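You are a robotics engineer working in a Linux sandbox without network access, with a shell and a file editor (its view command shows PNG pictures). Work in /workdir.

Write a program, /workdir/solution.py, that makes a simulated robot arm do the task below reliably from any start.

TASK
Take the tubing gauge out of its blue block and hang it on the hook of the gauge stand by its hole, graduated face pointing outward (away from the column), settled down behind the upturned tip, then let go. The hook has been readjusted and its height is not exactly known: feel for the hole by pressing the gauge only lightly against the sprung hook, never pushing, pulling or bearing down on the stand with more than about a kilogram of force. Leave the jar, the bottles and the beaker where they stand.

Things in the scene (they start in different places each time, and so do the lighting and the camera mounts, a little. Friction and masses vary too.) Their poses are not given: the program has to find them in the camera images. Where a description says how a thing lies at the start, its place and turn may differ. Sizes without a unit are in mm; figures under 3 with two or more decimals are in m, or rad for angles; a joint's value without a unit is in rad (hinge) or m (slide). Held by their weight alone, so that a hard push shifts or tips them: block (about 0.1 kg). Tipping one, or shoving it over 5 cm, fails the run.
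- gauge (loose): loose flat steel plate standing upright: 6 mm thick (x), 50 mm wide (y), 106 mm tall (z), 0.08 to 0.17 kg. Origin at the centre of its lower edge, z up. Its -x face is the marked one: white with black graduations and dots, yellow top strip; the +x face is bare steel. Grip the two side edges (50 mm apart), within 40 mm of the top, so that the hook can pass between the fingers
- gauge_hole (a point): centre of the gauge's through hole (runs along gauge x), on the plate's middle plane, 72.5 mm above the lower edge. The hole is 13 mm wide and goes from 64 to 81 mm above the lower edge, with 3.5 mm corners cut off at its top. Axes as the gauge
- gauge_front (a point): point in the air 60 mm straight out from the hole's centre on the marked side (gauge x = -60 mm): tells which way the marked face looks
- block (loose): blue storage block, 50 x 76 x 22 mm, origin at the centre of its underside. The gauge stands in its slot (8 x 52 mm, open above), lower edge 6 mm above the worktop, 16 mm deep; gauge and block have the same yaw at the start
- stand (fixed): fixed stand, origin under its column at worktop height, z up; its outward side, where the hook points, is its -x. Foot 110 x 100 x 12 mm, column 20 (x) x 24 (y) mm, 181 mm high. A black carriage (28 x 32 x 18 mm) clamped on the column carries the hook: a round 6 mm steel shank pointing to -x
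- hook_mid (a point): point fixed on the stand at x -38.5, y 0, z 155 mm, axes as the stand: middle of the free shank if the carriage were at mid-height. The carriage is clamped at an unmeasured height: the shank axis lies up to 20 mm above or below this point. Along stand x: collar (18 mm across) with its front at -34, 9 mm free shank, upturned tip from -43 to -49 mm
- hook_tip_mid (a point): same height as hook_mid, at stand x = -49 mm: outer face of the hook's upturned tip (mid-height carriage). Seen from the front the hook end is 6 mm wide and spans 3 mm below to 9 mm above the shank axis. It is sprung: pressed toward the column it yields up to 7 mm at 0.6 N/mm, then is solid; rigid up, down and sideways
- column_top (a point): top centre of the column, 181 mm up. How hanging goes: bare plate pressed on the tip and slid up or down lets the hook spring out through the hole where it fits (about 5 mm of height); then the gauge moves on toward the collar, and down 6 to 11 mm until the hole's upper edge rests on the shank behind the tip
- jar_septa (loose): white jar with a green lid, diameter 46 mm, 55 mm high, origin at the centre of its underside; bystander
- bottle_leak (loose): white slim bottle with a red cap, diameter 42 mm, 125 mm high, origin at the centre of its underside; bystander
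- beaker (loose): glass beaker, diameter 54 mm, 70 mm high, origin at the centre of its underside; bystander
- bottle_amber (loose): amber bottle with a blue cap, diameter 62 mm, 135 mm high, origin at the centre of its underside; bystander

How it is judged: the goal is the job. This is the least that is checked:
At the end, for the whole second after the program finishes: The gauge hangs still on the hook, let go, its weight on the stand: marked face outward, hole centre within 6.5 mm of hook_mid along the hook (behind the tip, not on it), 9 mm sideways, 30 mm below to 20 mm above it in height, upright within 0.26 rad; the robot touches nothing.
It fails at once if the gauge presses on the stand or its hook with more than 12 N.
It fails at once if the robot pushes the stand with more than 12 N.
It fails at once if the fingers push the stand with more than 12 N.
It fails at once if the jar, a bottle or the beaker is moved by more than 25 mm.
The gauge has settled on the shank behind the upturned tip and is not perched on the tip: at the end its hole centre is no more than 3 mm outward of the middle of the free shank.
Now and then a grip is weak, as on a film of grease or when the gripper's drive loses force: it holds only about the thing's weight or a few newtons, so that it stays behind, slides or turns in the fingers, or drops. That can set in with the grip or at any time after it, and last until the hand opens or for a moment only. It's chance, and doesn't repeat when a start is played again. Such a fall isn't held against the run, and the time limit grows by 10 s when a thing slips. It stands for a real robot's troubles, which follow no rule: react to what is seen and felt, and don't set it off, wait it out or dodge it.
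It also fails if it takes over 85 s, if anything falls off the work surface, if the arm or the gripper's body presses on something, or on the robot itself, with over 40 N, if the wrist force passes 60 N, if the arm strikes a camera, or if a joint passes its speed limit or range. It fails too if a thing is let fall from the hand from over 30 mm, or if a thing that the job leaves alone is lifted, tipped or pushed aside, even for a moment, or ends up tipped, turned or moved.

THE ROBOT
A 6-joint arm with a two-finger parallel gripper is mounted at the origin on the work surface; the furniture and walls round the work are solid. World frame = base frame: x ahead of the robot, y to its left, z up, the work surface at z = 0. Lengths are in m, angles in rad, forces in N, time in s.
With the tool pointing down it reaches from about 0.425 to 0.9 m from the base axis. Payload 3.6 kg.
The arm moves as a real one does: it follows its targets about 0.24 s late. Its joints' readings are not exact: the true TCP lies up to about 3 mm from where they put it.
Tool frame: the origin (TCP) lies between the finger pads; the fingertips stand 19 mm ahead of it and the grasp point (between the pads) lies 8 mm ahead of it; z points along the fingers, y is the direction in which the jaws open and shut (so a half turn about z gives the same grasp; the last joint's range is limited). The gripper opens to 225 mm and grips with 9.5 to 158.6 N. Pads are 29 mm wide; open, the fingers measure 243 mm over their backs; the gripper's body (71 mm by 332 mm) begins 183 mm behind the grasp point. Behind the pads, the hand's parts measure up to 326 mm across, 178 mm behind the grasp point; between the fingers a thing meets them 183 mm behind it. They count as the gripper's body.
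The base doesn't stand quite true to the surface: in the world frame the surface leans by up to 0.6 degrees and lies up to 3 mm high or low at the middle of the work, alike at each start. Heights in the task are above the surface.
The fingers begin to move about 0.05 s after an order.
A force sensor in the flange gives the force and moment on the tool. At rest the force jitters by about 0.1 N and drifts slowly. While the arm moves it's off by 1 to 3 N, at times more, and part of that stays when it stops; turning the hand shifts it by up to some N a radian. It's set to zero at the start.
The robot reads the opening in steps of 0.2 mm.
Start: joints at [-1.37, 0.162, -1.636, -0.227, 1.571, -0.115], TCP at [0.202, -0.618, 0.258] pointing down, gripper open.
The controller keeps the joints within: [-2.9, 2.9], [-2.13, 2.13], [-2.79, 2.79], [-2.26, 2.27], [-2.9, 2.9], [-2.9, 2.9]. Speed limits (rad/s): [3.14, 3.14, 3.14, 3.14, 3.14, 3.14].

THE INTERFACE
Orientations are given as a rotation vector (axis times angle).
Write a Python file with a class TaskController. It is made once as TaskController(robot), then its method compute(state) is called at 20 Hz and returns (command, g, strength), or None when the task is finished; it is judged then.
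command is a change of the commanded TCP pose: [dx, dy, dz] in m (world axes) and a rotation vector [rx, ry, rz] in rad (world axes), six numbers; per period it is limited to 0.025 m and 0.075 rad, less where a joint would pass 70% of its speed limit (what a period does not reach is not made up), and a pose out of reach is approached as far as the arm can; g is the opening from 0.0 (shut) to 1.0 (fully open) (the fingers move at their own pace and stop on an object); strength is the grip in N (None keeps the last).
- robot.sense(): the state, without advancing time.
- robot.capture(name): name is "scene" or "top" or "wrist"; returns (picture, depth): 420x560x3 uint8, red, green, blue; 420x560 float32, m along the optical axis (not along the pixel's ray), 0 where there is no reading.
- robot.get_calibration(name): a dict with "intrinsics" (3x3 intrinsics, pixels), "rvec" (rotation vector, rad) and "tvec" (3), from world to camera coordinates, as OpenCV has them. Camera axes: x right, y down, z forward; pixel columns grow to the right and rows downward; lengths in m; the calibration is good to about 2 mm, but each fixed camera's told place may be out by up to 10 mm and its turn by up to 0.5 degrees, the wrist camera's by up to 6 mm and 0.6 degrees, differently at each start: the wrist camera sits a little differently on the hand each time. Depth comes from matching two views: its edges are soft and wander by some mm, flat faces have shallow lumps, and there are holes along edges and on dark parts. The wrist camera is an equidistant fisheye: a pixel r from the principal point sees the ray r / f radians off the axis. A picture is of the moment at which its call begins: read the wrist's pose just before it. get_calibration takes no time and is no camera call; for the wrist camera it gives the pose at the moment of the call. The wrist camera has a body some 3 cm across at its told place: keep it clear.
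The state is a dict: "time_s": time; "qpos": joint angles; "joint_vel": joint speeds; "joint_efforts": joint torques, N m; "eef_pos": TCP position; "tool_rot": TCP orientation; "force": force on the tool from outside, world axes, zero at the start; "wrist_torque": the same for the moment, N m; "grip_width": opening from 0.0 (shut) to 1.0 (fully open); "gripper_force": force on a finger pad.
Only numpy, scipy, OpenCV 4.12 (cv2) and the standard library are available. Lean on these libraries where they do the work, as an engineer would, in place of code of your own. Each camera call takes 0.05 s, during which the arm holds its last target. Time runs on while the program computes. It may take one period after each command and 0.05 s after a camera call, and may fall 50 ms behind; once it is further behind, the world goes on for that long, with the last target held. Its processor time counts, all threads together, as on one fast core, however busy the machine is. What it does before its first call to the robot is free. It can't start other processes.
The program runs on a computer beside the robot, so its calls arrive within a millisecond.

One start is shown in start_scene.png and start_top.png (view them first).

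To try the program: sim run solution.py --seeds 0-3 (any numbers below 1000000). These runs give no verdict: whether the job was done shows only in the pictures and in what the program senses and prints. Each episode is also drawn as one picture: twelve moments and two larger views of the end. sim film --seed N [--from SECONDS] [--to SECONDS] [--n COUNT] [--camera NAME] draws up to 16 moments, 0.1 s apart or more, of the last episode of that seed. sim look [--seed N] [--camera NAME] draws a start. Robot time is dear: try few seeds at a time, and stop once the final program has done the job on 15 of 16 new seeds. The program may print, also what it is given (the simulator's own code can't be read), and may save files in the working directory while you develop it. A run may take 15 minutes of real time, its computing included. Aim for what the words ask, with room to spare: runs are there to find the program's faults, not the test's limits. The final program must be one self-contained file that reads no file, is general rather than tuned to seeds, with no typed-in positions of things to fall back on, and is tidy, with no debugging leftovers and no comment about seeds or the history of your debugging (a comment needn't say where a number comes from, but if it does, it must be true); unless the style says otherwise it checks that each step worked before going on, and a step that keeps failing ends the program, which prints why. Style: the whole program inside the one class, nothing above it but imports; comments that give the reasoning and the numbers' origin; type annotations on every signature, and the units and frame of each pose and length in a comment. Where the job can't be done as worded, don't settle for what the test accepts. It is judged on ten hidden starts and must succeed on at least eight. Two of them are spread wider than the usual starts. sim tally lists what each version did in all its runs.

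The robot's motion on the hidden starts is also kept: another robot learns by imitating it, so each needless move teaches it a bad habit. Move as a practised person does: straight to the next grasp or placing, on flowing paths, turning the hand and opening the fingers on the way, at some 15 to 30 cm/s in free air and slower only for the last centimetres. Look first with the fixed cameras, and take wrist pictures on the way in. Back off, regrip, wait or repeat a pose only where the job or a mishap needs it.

View /workdir/start_scene.png

View /workdir/start_top.png

```bash
cd /workdir; ls -la; sim --help; sim run --help; sim look --help; sim film --help; nproc; python3 -c "import matplotlib; print(matplotlib.__version__)"; python3 --version
```

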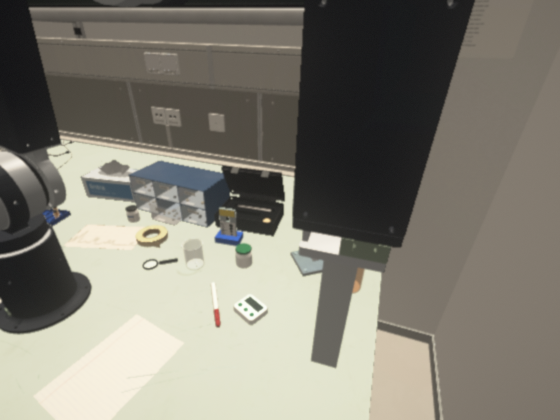

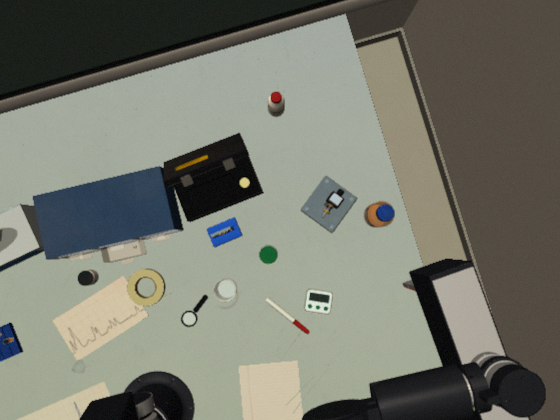

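```text
total 584
drwxr-xr-x  3 agent agent   4096 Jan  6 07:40 .
drwxr-xr-x 23 root  root    4096 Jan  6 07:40 ..
drwxr-xr-x  2 agent agent   4096 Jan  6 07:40 pics
-rw-r--r--  1 agent agent 233915 Jan  1  1970 start_scene.png
-rw-r--r--  1 agent agent 347808 Jan  1  1970 start_top.png
usage: sim [-h] {run,look,film,tally} ...

positional arguments:
  {run,look,film,tally}

options:
  -h, --help            show this help message and exit
usage: sim run [-h] [--seeds SEEDS] [--film] program

positional arguments:
  program

options:
  -h, --help     show this help message and exit
  --seeds SEEDS
  --film
usage: sim look [-h] [--seed SEED] [--camera CAMERA]

options:
  -h, --help       show this help message and exit
  --seed SEED
  --camera CAMERA
usage: sim film [-h] [--seed SEED] [--from START] [--to STOP] [--n N]
                [--camera CAMERA]

options:
  -h, --help       show this help message and exit
  --seed SEED
  --from START
  --to STOP
  --n N
  --camera CAMERA
4
Python 3.13.15
Traceback (most recent call last):
  File "<string>", line 1, in <module>
    import matplotlib; print(matplotlib.__version__)
    ^^^^^^^^^^^^^^^^^
ModuleNotFoundError: No module named 'matplotlib'
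```

```bash
cd /workdir; for s in 1 2 3; do sim look --seed $s; done; sim look --seed 1 --camera wrist; ls pics
cat > dump.py <<'E'
import numpy as np, pickle, os
class TaskController:
    def __init__(s, robot):
        s.r=robot
    def compute(s, st):
        out={'st':st}
        for n in ('scene','top','wrist'):
            out[n]=(s.r.get_calibration(n),)+tuple(s.r.capture(n))
        i=0
        while os.path.exists(f'/workdir/data/d{i}.pkl'): i+=1
        pickle.dump(out,open(f'/workdir/data/d{i}.pkl','wb'))
        print(i,st,[out[n][0] for n in ('scene','top','wrist')])
        return None
E
mkdir -p data; sim run dump.py --seeds 0; ls data pics
```

```text
picture: /workdir/pics/look_1.png
picture: /workdir/pics/look_2.png
picture: /workdir/pics/look_3.png
picture: /workdir/pics/look_4.png
look_1.png
look_2.png
look_3.png
look_4.png
seed 0: ran (1.45 s)
  peaks (forces smoothed over 0.04 s; joint_speed as a share of its limit): {'wrist_N': 0.28, 'joint_speed': 0.0}
  printed:
    0 {'time_s': 0.0, 'qpos': array([-1.37030613,  0.16184309, -1.63628982, -0.22642463,  1.57079531,
           -0.11530971]), 'joint_vel': array([ 0.0011716 , -0.00076882, -0.00256549, -0.00131802, -0.00190256,
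           -0.00018691]), 'joint_efforts': array([ 2.07726612e-01, -6.02070672e+01,  4.58596604e+01, -1.10410669e+01,
            3.65582158e-02,  5.15220726e-03]), 'eef_pos': array([ 0.20182894, -0.61760814,  0.25703544]), 'tool_rot': array([-2.54261694e+00,  1.84413448e+00,  1.05600181e-03]), 'force': array([0., 0., 0.]), 'wrist_torque': array([-6.17132682e-05, -8.68325400e-04,  5.25259065e-04]), 'gripper_force': 0.0, 'grip_width': 1.0003113048118828} [{'intrinsics': array([[300.1503672 ,   0.        , 279.67654376],
           [  0.        , 300.1503672 , 213.21450842],
           [  0.        ,   0.        ,   1.        ]]), 'rvec': array([ 1.87987583, -1.02120623,  0.55624797]), 'tvec': array([-0.53989004,  0.21986552,  0.73151846])}, {'intrinsics': array([[570.3219844 ,   0.        , 278.17699706],
           [  0.        , 570.3219844 , 213.08968573],
           [  0.        ,   0.        ,   1.        ]]), 'rvec': array([ 2.19119309, -2.19108188,  0.07850408]), 'tvec': array([-0.30789019,  0.50131851,  1.40641573])}, {'intrinsics': array([[383.88995474,   0.        , 273.63436796],
           [  0.        , 383.88995474, 214.60053947],
           [  0.        ,   0.        ,   1.        ]]), 'rvec': array([-0.4869572 ,  3.0530192 ,  0.32720964]), 'tvec': array([0.02057494, 0.60716018, 0.67502219])}]
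1 run
data:
d0.pkl

pics:
look_1.png
look_2.png
look_3.png
look_4.png
```

View /workdir/pics/look_1.png

View /workdir/pics/look_2.png

View /workdir/pics/look_3.png

View /workdir/pics/look_4.png

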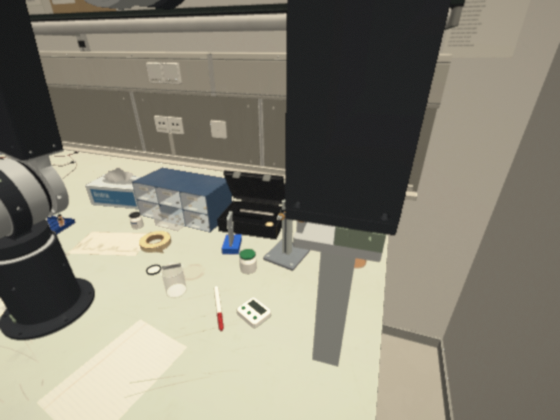

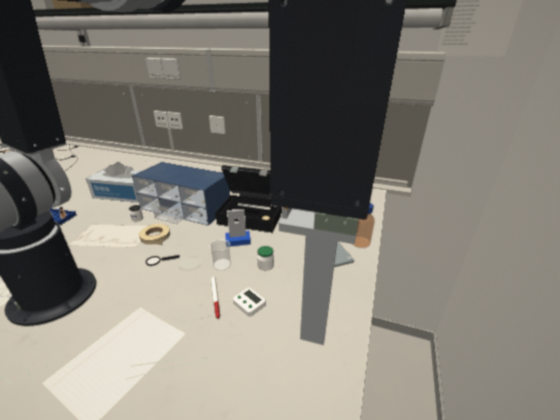

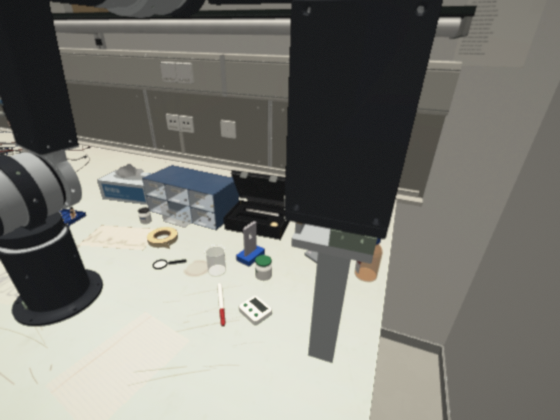

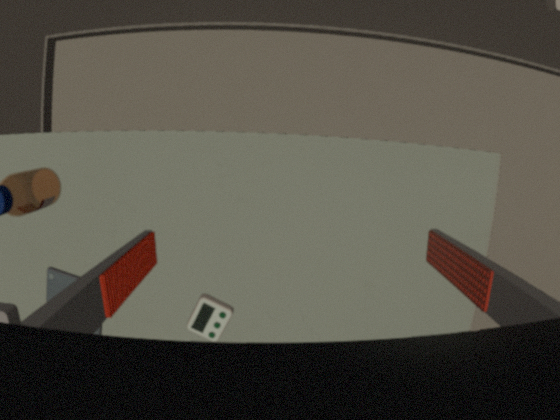

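```bash
cd /workdir; sed -i '/print(i,st/d' dump.py; sim run dump.py --seeds 1-7 | grep seed
cat > u.py <<'E'
import numpy as np, cv2, pickle
from scipy.spatial.transform import Rotation as R
np.set_printoptions(precision=4,suppress=True,linewidth=160)
def cloud(cal,d,fish=False):
    K=cal['intrinsics'];v,u=np.mgrid[:420,:560]
    x=(u-K[0,2])/K[0,0];y=(v-K[1,2])/K[1,1]
    if fish:
        r=np.hypot(x,y)+1e-9;s=np.tan(r)/r;x=x*s;y=y*s
    P=np.stack([x*d,y*d,d],-1);Rm=R.from_rotvec(cal['rvec']).as_matrix()
    return (P-cal['tvec'])@Rm
def campose(cal):
    Rm=R.from_rotvec(cal['rvec']).as_matrix();return -Rm.T@cal['tvec'],Rm.T
def hm(P,d,lo=-0.01,hi=0.2):
    im=cv2.applyColorMap(np.clip((P[...,2]-lo)/(hi-lo)*255,0,255).astype(np.uint8),cv2.COLORMAP_TURBO);im[d==0]=0;return im
E
cat > v.py <<'E'
from u import *
rows=[]
for i in range(8):
    D=pickle.load(open(f'data/d{i}.pkl','rb'))
    cal,im,d=D['top'];P=cloud(cal,d)
    sl=np.s_[130:310,170:420]
    rows.append(cv2.resize(np.hstack([im[...,::-1][sl],hm(P,d)[sl]]),None,fx=2,fy=2,interpolation=cv2.INTER_NEAREST))
    if i<2:
        for n in ('scene','top','wrist'): print(n,*campose(D[n][0]),sep='\n')
        p,Rc=campose(D['wrist'][0]);Rt=R.from_rotvec(D['st']['tool_rot']).as_matrix();print('in tool',Rt.T@(p-D['st']['eef_pos']),'\n',Rt.T@Rc,'\n',Rt)
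cv2.imwrite('a.png',np.vstack([np.hstack(rows[i:i+2]) for i in (0,2,4,6)]))
D=pickle.load(open(f'data/d1.pkl','rb'))
cv2.imwrite('b.png',np.vstack([np.hstack([D[n][1][...,::-1],hm(cloud(D[n][0],D[n][2],n=='wrist'),D[n][2])]) for n in ('scene','top','wrist')]))
E
python3 v.py
```

View /workdir/a.png

View /workdir/b.png

```text
seed 1: ran (1.45 s)
seed 2: ran (1.45 s)
seed 3: ran (1.45 s)
seed 4: ran (1.45 s)
seed 5: ran (1.45 s)
seed 6: ran (1.45 s)
seed 7: ran (1.45 s)
scene
[-0.1263 -0.7547  0.5379]
[[ 0.558  -0.4255  0.7124]
 [-0.8293 -0.2561  0.4966]
 [-0.0289 -0.8679 -0.4958]]
top
[ 0.4083 -0.299   1.4381]
[[-0.0002 -0.9979  0.0654]
 [-1.     -0.0003 -0.0062]
 [ 0.0062 -0.0654 -0.9978]]
wrist
[ 0.2481 -0.6936  0.5311]
[[-0.9504 -0.3041 -0.0651]
 [-0.311   0.9288  0.2015]
 [-0.0008  0.2118 -0.9773]]
in tool [ 0.0863 -0.0205 -0.2742] 
 [[ 0.0004 -0.9775 -0.2109]
 [ 1.      0.0006 -0.0006]
 [ 0.0007 -0.2109  0.9775]] 
 [[ 0.3106 -0.9505 -0.0002]
 [-0.9505 -0.3106  0.0009]
 [-0.0009 -0.0001 -1.    ]]
scene
[-0.1322 -0.7518  0.5426]
[[ 0.5679 -0.4109  0.7132]
 [-0.8231 -0.2864  0.4903]
 [ 0.0028 -0.8655 -0.5009]]
top
[ 0.3929 -0.3175  1.4639]
[[-0.03   -0.9974  0.0648]
 [-0.9995  0.03   -0.0011]
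 [-0.0009 -0.0648 -0.9979]]
wrist
[ 0.2481 -0.6936  0.5311]
[[-0.9504 -0.3041 -0.0651]
 [-0.311   0.9288  0.2015]
 [-0.0008  0.2118 -0.9773]]
in tool [ 0.0863 -0.0205 -0.2742] 
 [[ 0.0005 -0.9775 -0.2109]
 [ 1.      0.0006 -0.0006]
 [ 0.0007 -0.2109  0.9775]] 
 [[ 0.3106 -0.9505 -0.0002]
 [-0.9505 -0.3106  0.0009]
 [-0.0009 -0.0001 -1.    ]]
```

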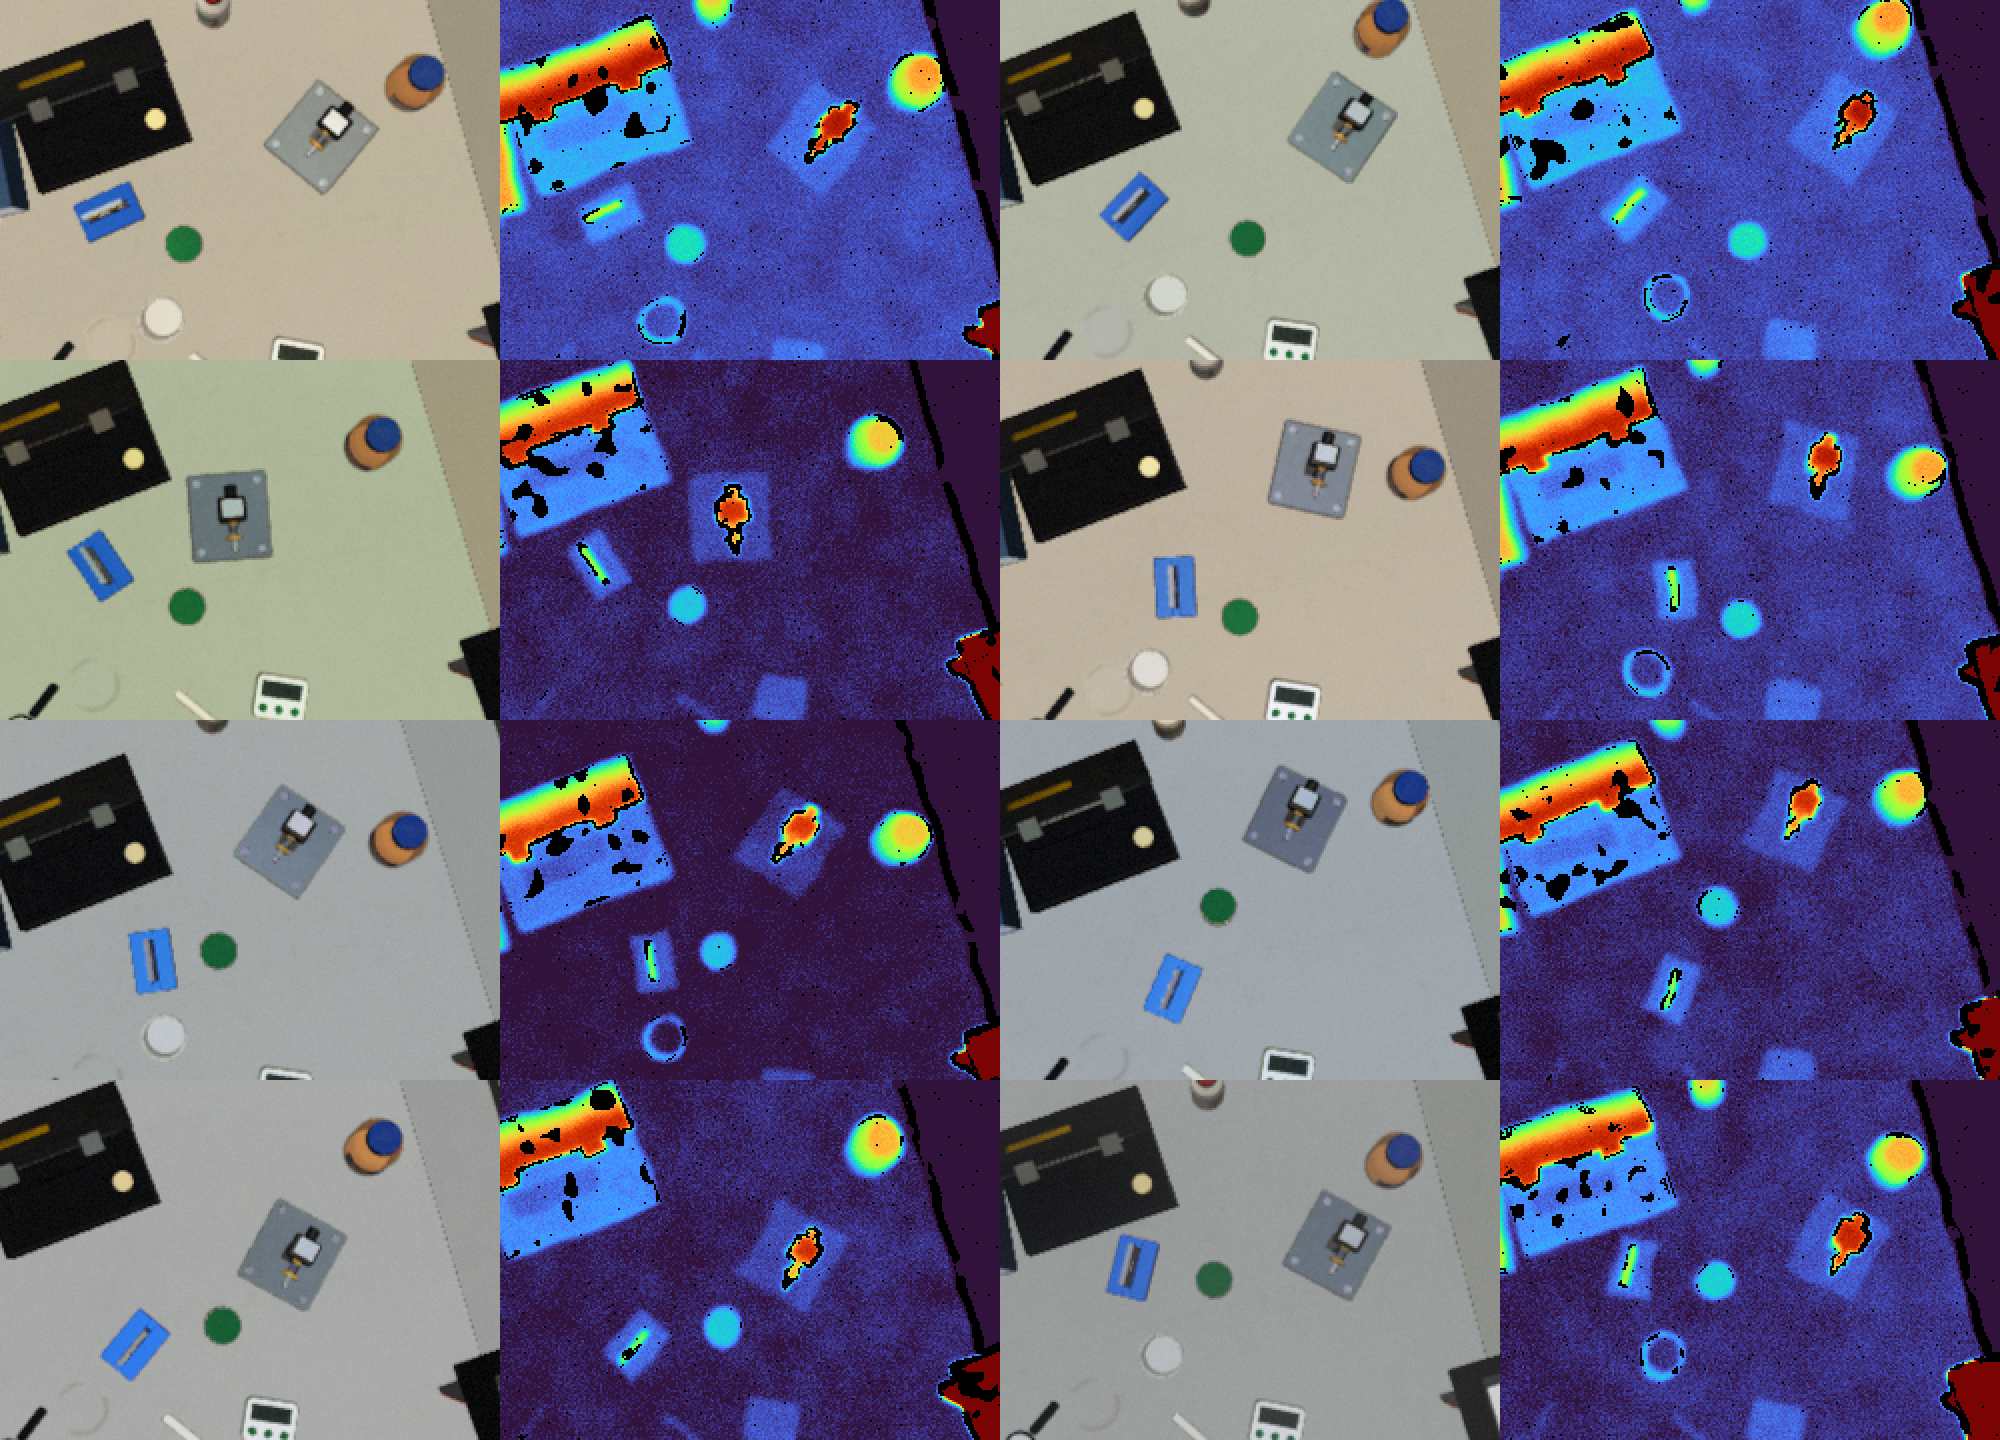

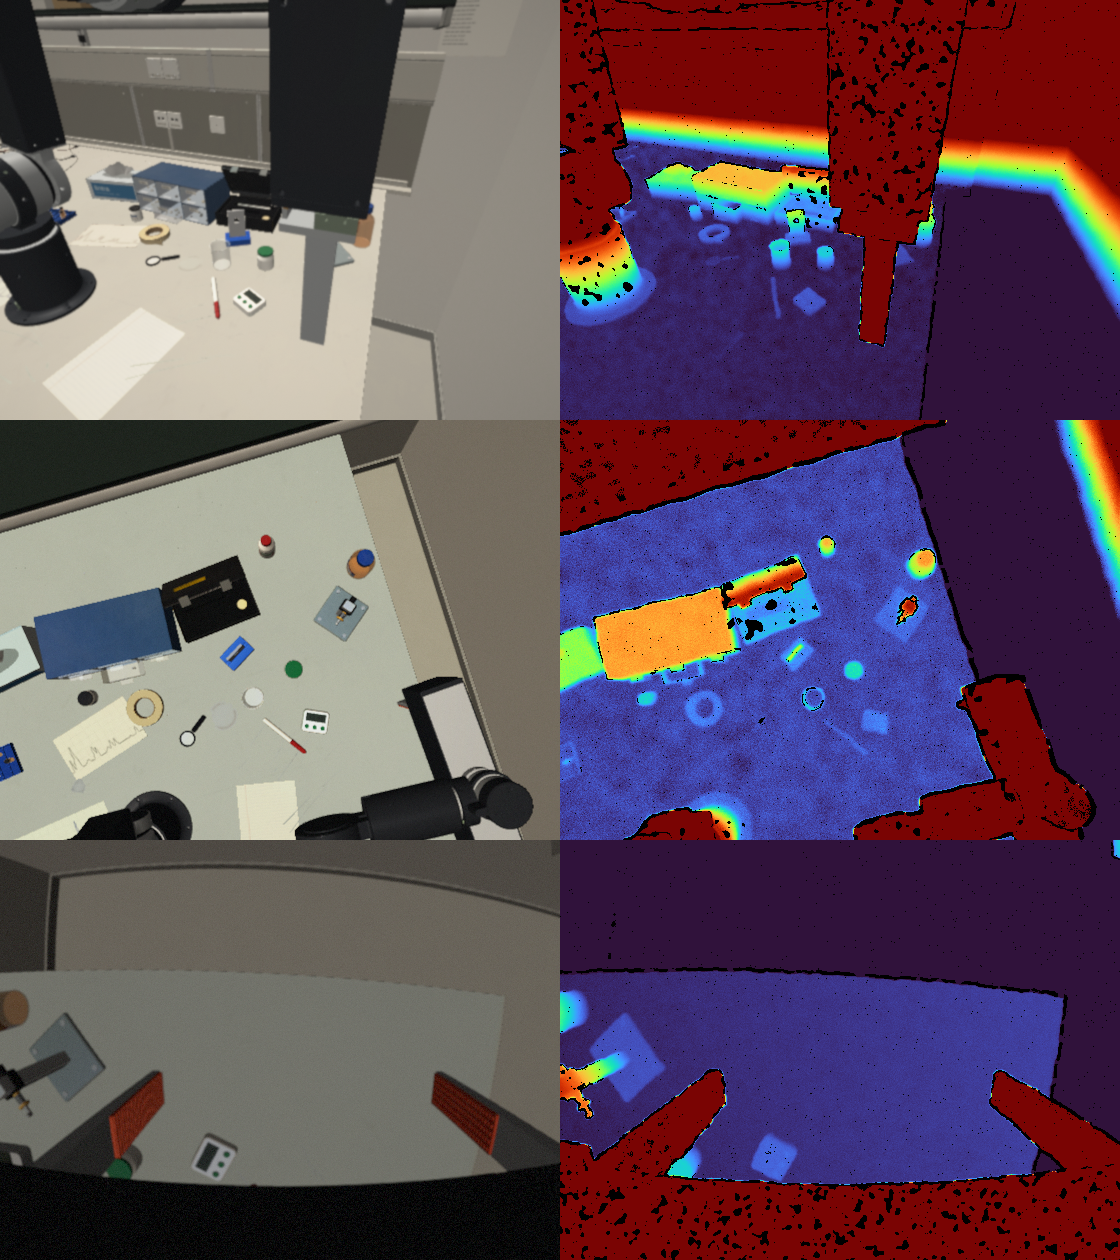

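```bash
cd /workdir; cat > top.py <<'E'
from u import *
def survey(cal,im,d):
    P=cloud(cal,d);ok=d>0
    S=P[::6,::6][ok[::6,::6]];S=S[np.abs(S[:,2])<0.035]
    A=np.c_[S[:,:2],np.ones(len(S))];c=np.array([0,0,np.median(S[:,2])])
    for t in (0.012,0.006,0.004):
        k=np.abs(A@c-S[:,2])<t;c=np.linalg.lstsq(A[k],S[k,2],rcond=None)[0]
    H=P[...,2]-(P[...,:2]@c[:2]+c[2]);H[~ok]=-1
    o,Rc=campose(cal);K=cal['intrinsics']
    def onplane(v,u,h):
        r=np.c_[(u-K[0,2])/K[0,0],(v-K[1,2])/K[1,1],np.ones(len(u))]@Rc.T
        n=np.array([-c[0],-c[1],1]);t=(h+c[2]-o@n)/(r@n);return (o+r*t[:,None])[:,:2]
    hsv=cv2.cvtColor(im,cv2.COLOR_RGB2HSV)
    blue=((hsv[...,0]>98)&(hsv[...,0]<125)&(hsv[...,1]>130)&(hsv[...,2]>60)).astype(np.uint8)
    n,L,st,_=cv2.connectedComponentsWithStats(cv2.morphologyEx(blue,cv2.MORPH_CLOSE,np.ones((5,5))))
    best=None
    for i in range(1,n):
        if not 150<st[i,4]<1500: continue
        v,u=np.nonzero(L==i);(cx,cy),(a,b),ang=cv2.minAreaRect(onplane(v,u,0.022).astype(np.float32))
        yaw=np.radians(ang)+(np.pi/2 if a>b else 0)
        cost=abs(min(a,b)-.05)+abs(max(a,b)-.076)+abs(np.percentile(H[v,u][H[v,u]>-1],35)-.022)
        if best is None or cost<best[0]: best=(cost,cx,cy,yaw)
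    n,L,st,_=cv2.connectedComponentsWithStats(((H>0.11)&(H<0.21)).astype(np.uint8))
    bs=None
    for i in range(1,n):
        if not 60<st[i,4]<700: continue
        Q=P[L==i];h=H[L==i];top=np.percentile(h,85)
        ctr=Q[h>top-0.008,:2].mean(0)
        r=np.linalg.norm(P[...,:2]-ctr,axis=-1);ring=(r>.03)&(r<.047)&ok
        cost=abs(top-.181)+abs(np.median(H[ring])-.012)
        if bs is None or cost<bs[0]:
            q=Q[:,:2]-ctr;far=q[np.linalg.norm(q,axis=1)>.033]
            m=-far.mean(0) if len(far) else np.array([1,0]);bs=(cost,*ctr,np.arctan2(m[1],m[0]))
    return np.array(best),np.array(bs),c
if __name__=='__main__':
    rows=[]
    for i in range(8):
        D=pickle.load(open(f'data/d{i}.pkl','rb'));b,s,c=survey(*D['top']);print(b,s,c)
        cal,im,d=D['scene'];p=cv2.projectPoints(np.array([[b[1],b[2],.06]]),cal['rvec'],cal['tvec'],cal['intrinsics'],None)[0].ravel().astype(int)
        a=cv2.resize(im[p[1]-28:p[1]+28,p[0]-24:p[0]+24,::-1],None,fx=5,fy=5,interpolation=cv2.INTER_NEAREST)
        cal,im,d=D['top'];p=cv2.projectPoints(np.array([[b[1],b[2],.06]]),cal['rvec'],cal['tvec'],cal['intrinsics'],None)[0].ravel().astype(int)
        rows.append(np.vstack([a,cv2.resize(im[p[1]-24:p[1]+24,p[0]-24:p[0]+24,::-1],None,fx=5,fy=5,interpolation=cv2.INTER_NEAREST)]))
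    cv2.imwrite('a.png',np.hstack(rows))
E
python3 top.py
```

View /workdir/a.png

```text
[ 0.0065  0.4454 -0.1739  0.4187] [ 0.0018  0.5389 -0.4387 -0.5908] [-0.0049 -0.0038  0.0059]
[ 0.0065  0.4392 -0.2127  0.7583] [ 0.0008  0.5329 -0.4819 -0.5782] [ 0.0001 -0.0014  0.0048]
[ 0.0065  0.4161 -0.1753  2.1433] [ 0.0018  0.4726 -0.3362  0.    ] [-0.0045  0.0012 -0.0041]
[ 0.007   0.4031 -0.2704  1.6095] [ 0.0016  0.5481 -0.447   0.    ] [-0.0044 -0.0105 -0.0019]
[ 0.0065  0.4145 -0.2438  1.6807] [ 0.002   0.5566 -0.4212  2.5551] [-0.0053 -0.0031 -0.0085]
[ 0.0041  0.3633 -0.2648  1.144 ] [ 0.0039  0.0475 -0.0415  0.5471] [-0.0026 -0.0049 -0.0044]
[ 0.0033  0.3531 -0.246   0.8652] [ 0.0029  0.4608 -0.4419  0.    ] [ 0.0029 -0.006  -0.009 ]
[ 0.0076  0.4471 -0.2253  1.3557] [ 0.0016  0.4828 -0.4796 -0.3141] [-0.0005 -0.0098 -0.0061]
```

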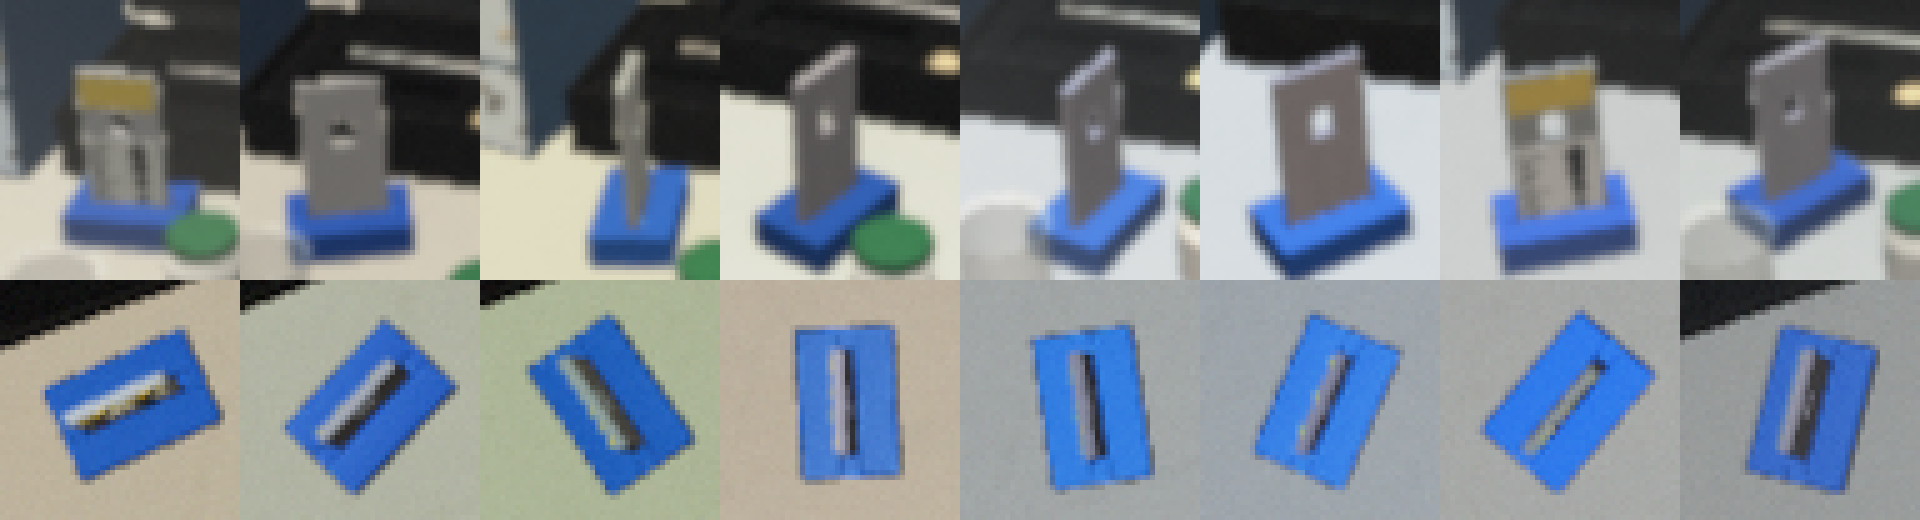

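```bash
cd /workdir; python3 - <<'E'
s=open('top.py').read()
old=s[s.index("        if bs is None or cost<bs[0]:"):s.index("    return np.array(best)")]
new='''        cost+=np.mean(np.abs(H[ring]-.012)>.01)*.02+(np.hypot(*ctr)<.25)
        if bs is None or cost<bs[0]:
            lab=cv2.cvtColor(im,cv2.COLOR_RGB2LAB).astype(np.float32)
            col=np.median(lab[ring],0);tab=np.median(lab[(r>.08)&(r<.1)&(np.abs(H)<.006)],0)
            m=((np.linalg.norm(lab-col,axis=-1)<0.5*np.linalg.norm(col-tab))&(r<.085)&(H<.03)&ok).astype(np.uint8)
            m=cv2.morphologyEx(m,cv2.MORPH_OPEN,np.ones((3,3)))
            v,u=np.nonzero(m);(cx,cy),(a,b),ang=cv2.minAreaRect(onplane(v,u,.012).astype(np.float32))
            v,u=np.nonzero((hsv[...,0]>10)&(hsv[...,0]<30)&(hsv[...,1]>110)&(hsv[...,2]>70)&(cv2.dilate((L==i).astype(np.uint8),np.ones((9,9)))>0))
            br=onplane(v,u,.155).mean(0)-[cx,cy];y0=np.arctan2(-br[1],-br[0]);yaw=np.radians(ang);yaw+=np.round((y0-yaw)/(np.pi/2))*np.pi/2
            bs=(cost,cx,cy,yaw,y0,a,b,len(v),*ctr)
'''
open('top.py','w').write(s.replace(old,new))
E
python3 top.py
cat > ex1.py <<'E'
import numpy as np, pickle, os, cv2
from scipy.spatial.transform import Rotation as R
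E
sed -n '/^def cloud/,/^def hm/p' u.py | head -n -1 >> ex1.py; sed -n '/^def survey/,/return np.array(best)/p' top.py >> ex1.py
cat >> ex1.py <<'E'
def down(y): return R.from_euler('z',y)*R.from_euler('x',np.pi)
class TaskController:
    def __init__(s, robot):
        s.r=robot;s.gen=s.run();s.log=[];s.pics=[];s.g=1.
    def compute(s, st):
        s.st=st
        if not s.log: s.p=st['eef_pos'].copy();m=R.from_rotvec(st['tool_rot']).as_matrix();s.y=np.arctan2(m[1,0],m[0,0])
        s.log.append(dict(st,cmd=s.p.copy(),cy=s.y))
        o=next(s.gen,None)
        if o is None: pickle.dump((s.log,s.pics,s.b,s.s),open(f'/workdir/data/e{int(s.b[1]*1e4)}.pkl','wb'));print(s.b,s.s)
        return o
    def snap(s,n='wrist'):
        st=s.r.sense();c=s.r.get_calibration(n);s.pics.append((n,st,c)+tuple(s.r.capture(n)));return s.pics[-1][2:]
    def move(s,p,y,T,every=0,lin=False):
        p0,y0=s.p.copy(),s.y;n=int(T/.05)
        for i in range(1,n+1):
            t=i/n;a=t if lin else t*t*(3-2*t);q=p0+a*(np.array(p)-p0);yy=y0+a*(y-y0)
            if every and i%every==0:s.snap()
            c=np.r_[q-s.p,0,0,yy-s.y];s.p,s.y=q,yy
            yield c,s.g,40
    def run(s):
        s.b,s.s,c=survey(*s.snap('top'));s.snap('scene');s.snap()
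        b=s.b;y=b[3]-np.pi*np.round((b[3]+.5)/np.pi)
        s.g=.36
        yield from s.move([b[1],b[2],.24],y,2.6,8)
        yield from s.move([b[1],b[2],.135],y,1,7)
        yield from s.move(s.p,y,.6);s.snap()
        s.g=.222
        yield from s.move([b[1],b[2],.22],y,.8)
        y=s.s[3];e=np.array([np.cos(y),np.sin(y),0]);o=np.array([s.s[1],s.s[2],.2])
        yield from s.move(o-.13*e,y,1.6,8)
        yield from s.move(o-.085*e-[0,0,.02],y,.8,5)
        yield from s.move(s.p,y,.6);s.snap()
        yield from s.move(s.p+.008*e,y,1,0,True)
        yield from s.move(s.p,y,.6)
        yield from s.move(s.p-[0,0,.01],y,1.5,0,True)
        yield from s.move(s.p,y,.6);s.snap()
        yield from s.move(s.p+[0,0,.01],y,.5,0,True)
        yield from s.move(s.p,y,.6)
E
sim run ex1.py --seeds 0-2
```

```text
[ 0.0065  0.4454 -0.1739  0.4187] [ 0.0035  0.54   -0.4382 -0.6946 -0.7021  0.1013  0.1071 24.      0.5389 -0.4387] [-0.0049 -0.0038  0.0059]
[ 0.0065  0.4392 -0.2127  0.7583] [ 0.002   0.5325 -0.4796 -0.6303 -0.6726  0.1013  0.1117 23.      0.5329 -0.4819] [ 0.0001 -0.0014  0.0048]
[ 0.0065  0.4161 -0.1753  2.1433] [ 0.0038  0.4745 -0.3364  0.0587  0.0958  0.1101  0.1003  7.      0.4726 -0.3362] [-0.0045  0.0012 -0.0041]
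[ 0.007   0.4031 -0.2704  1.6095] [ 0.0039  0.5505 -0.4502 -0.2316 -0.353   0.0991  0.111  21.      0.5481 -0.447 ] [-0.0044 -0.0105 -0.0019]
[ 0.0065  0.4145 -0.2438  1.6807] [ 0.0046  0.5578 -0.4191 -0.6423 -0.6636  0.1022  0.1118 19.      0.5566 -0.4212] [-0.0053 -0.0031 -0.0085]
[ 0.0041  0.3633 -0.2648  1.144 ] [ 0.0056  0.5755 -0.4252 -0.4767 -0.4949  0.1013  0.1117 24.      0.5747 -0.4252] [-0.0026 -0.0049 -0.0044]
[ 0.0033  0.3531 -0.246   0.8652] [ 0.005   0.4615 -0.4419 -0.5191 -0.561   0.1019  0.1117 25.      0.4608 -0.4419] [ 0.0029 -0.006  -0.009 ]
[ 0.0076  0.4471 -0.2253  1.3557] [ 0.004   0.4821 -0.4826 -0.4759 -0.4597  0.1018  0.1118 13.      0.4828 -0.4796] [-0.0005 -0.0098 -0.0061]
seed 0: ran (15.07 s, 0.17 s of it while the program computed)
  peaks (forces smoothed over 0.04 s; joint_speed as a share of its limit): {'wrist_N': 3.28, 'joint_speed': 0.23}
  printed:
    /workdir/ex1.py:49: RuntimeWarning: Mean of empty slice.
      br=onplane(v,u,.155).mean(0)-[cx,cy];y0=np.arctan2(-br[1],-br[0]);yaw=np.radians(ang);yaw+=np.round((y0-yaw)/(np.pi/2))*np.pi/2
    numpy/_core/_methods.py:136: RuntimeWarning: invalid value encountered in divide
      ret = um.true_divide(
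    [ 0.00652369  0.44545734 -0.1738033   0.41973037] [ 1.65070000e-03  5.41035712e-01 -4.37104255e-01 -6.94599617e-01
     -6.37579111e-01  9.82574150e-02  1.07036076e-01  2.40000000e+01
      5.40667670e-01 -4.38451532e-01]
seed 1: ran (15.06 s, 0.16 s of it while the program computed)
  peaks (forces smoothed over 0.04 s; joint_speed as a share of its limit): {'wrist_N': 3.1, 'joint_speed': 0.38}
  printed:
    /workdir/ex1.py:49: RuntimeWarning: Mean of empty slice.
      br=onplane(v,u,.155).mean(0)-[cx,cy];y0=np.arctan2(-br[1],-br[0]);yaw=np.radians(ang);yaw+=np.round((y0-yaw)/(np.pi/2))*np.pi/2
    numpy/_core/_methods.py:136: RuntimeWarning: invalid value encountered in divide
      ret = um.true_divide(
    [ 0.00638151  0.4159967  -0.1749143   2.15414871] [ 6.49470280e-03  4.74584997e-01 -3.36649060e-01  5.85818333e-02
      6.77819621e-02  1.10335216e-01  1.00915730e-01  2.00000000e+01
      4.72896357e-01 -3.36724879e-01]
seed 2: ran (15.04 s, 0.14 s of it while the program computed)
  peaks (forces smoothed over 0.04 s; joint_speed as a share of its limit): {'wrist_N': 3.36, 'joint_speed': 0.3}
  printed:
    /workdir/ex1.py:49: RuntimeWarning: Mean of empty slice.
      br=onplane(v,u,.155).mean(0)-[cx,cy];y0=np.arctan2(-br[1],-br[0]);yaw=np.radians(ang);yaw+=np.round((y0-yaw)/(np.pi/2))*np.pi/2
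    numpy/_core/_methods.py:136: RuntimeWarning: invalid value encountered in divide
      ret = um.true_divide(
    [ 0.00770847  0.4391982  -0.21266975  0.75825902] [ 2.87558282e-03  5.32542348e-01 -4.79482502e-01 -6.30198123e-01
     -6.67063547e-01  1.01061471e-01  1.11712120e-01  2.30000000e+01
      5.31799931e-01 -4.79533642e-01]
seed 0 drawn, picture: /workdir/pics/film_11_0.png
seed 1 drawn, picture: /workdir/pics/film_11_1.png
seed 2 drawn, picture: /workdir/pics/film_11_2.png
3 run
/workdir/top.py:39: RuntimeWarning: Mean of empty slice.
  br=onplane(v,u,.155).mean(0)-[cx,cy];y0=np.arctan2(-br[1],-br[0]);yaw=np.radians(ang);yaw+=np.round((y0-yaw)/(np.pi/2))*np.pi/2
numpy/_core/_methods.py:136: RuntimeWarning: invalid value encountered in divide
  ret = um.true_divide(
```

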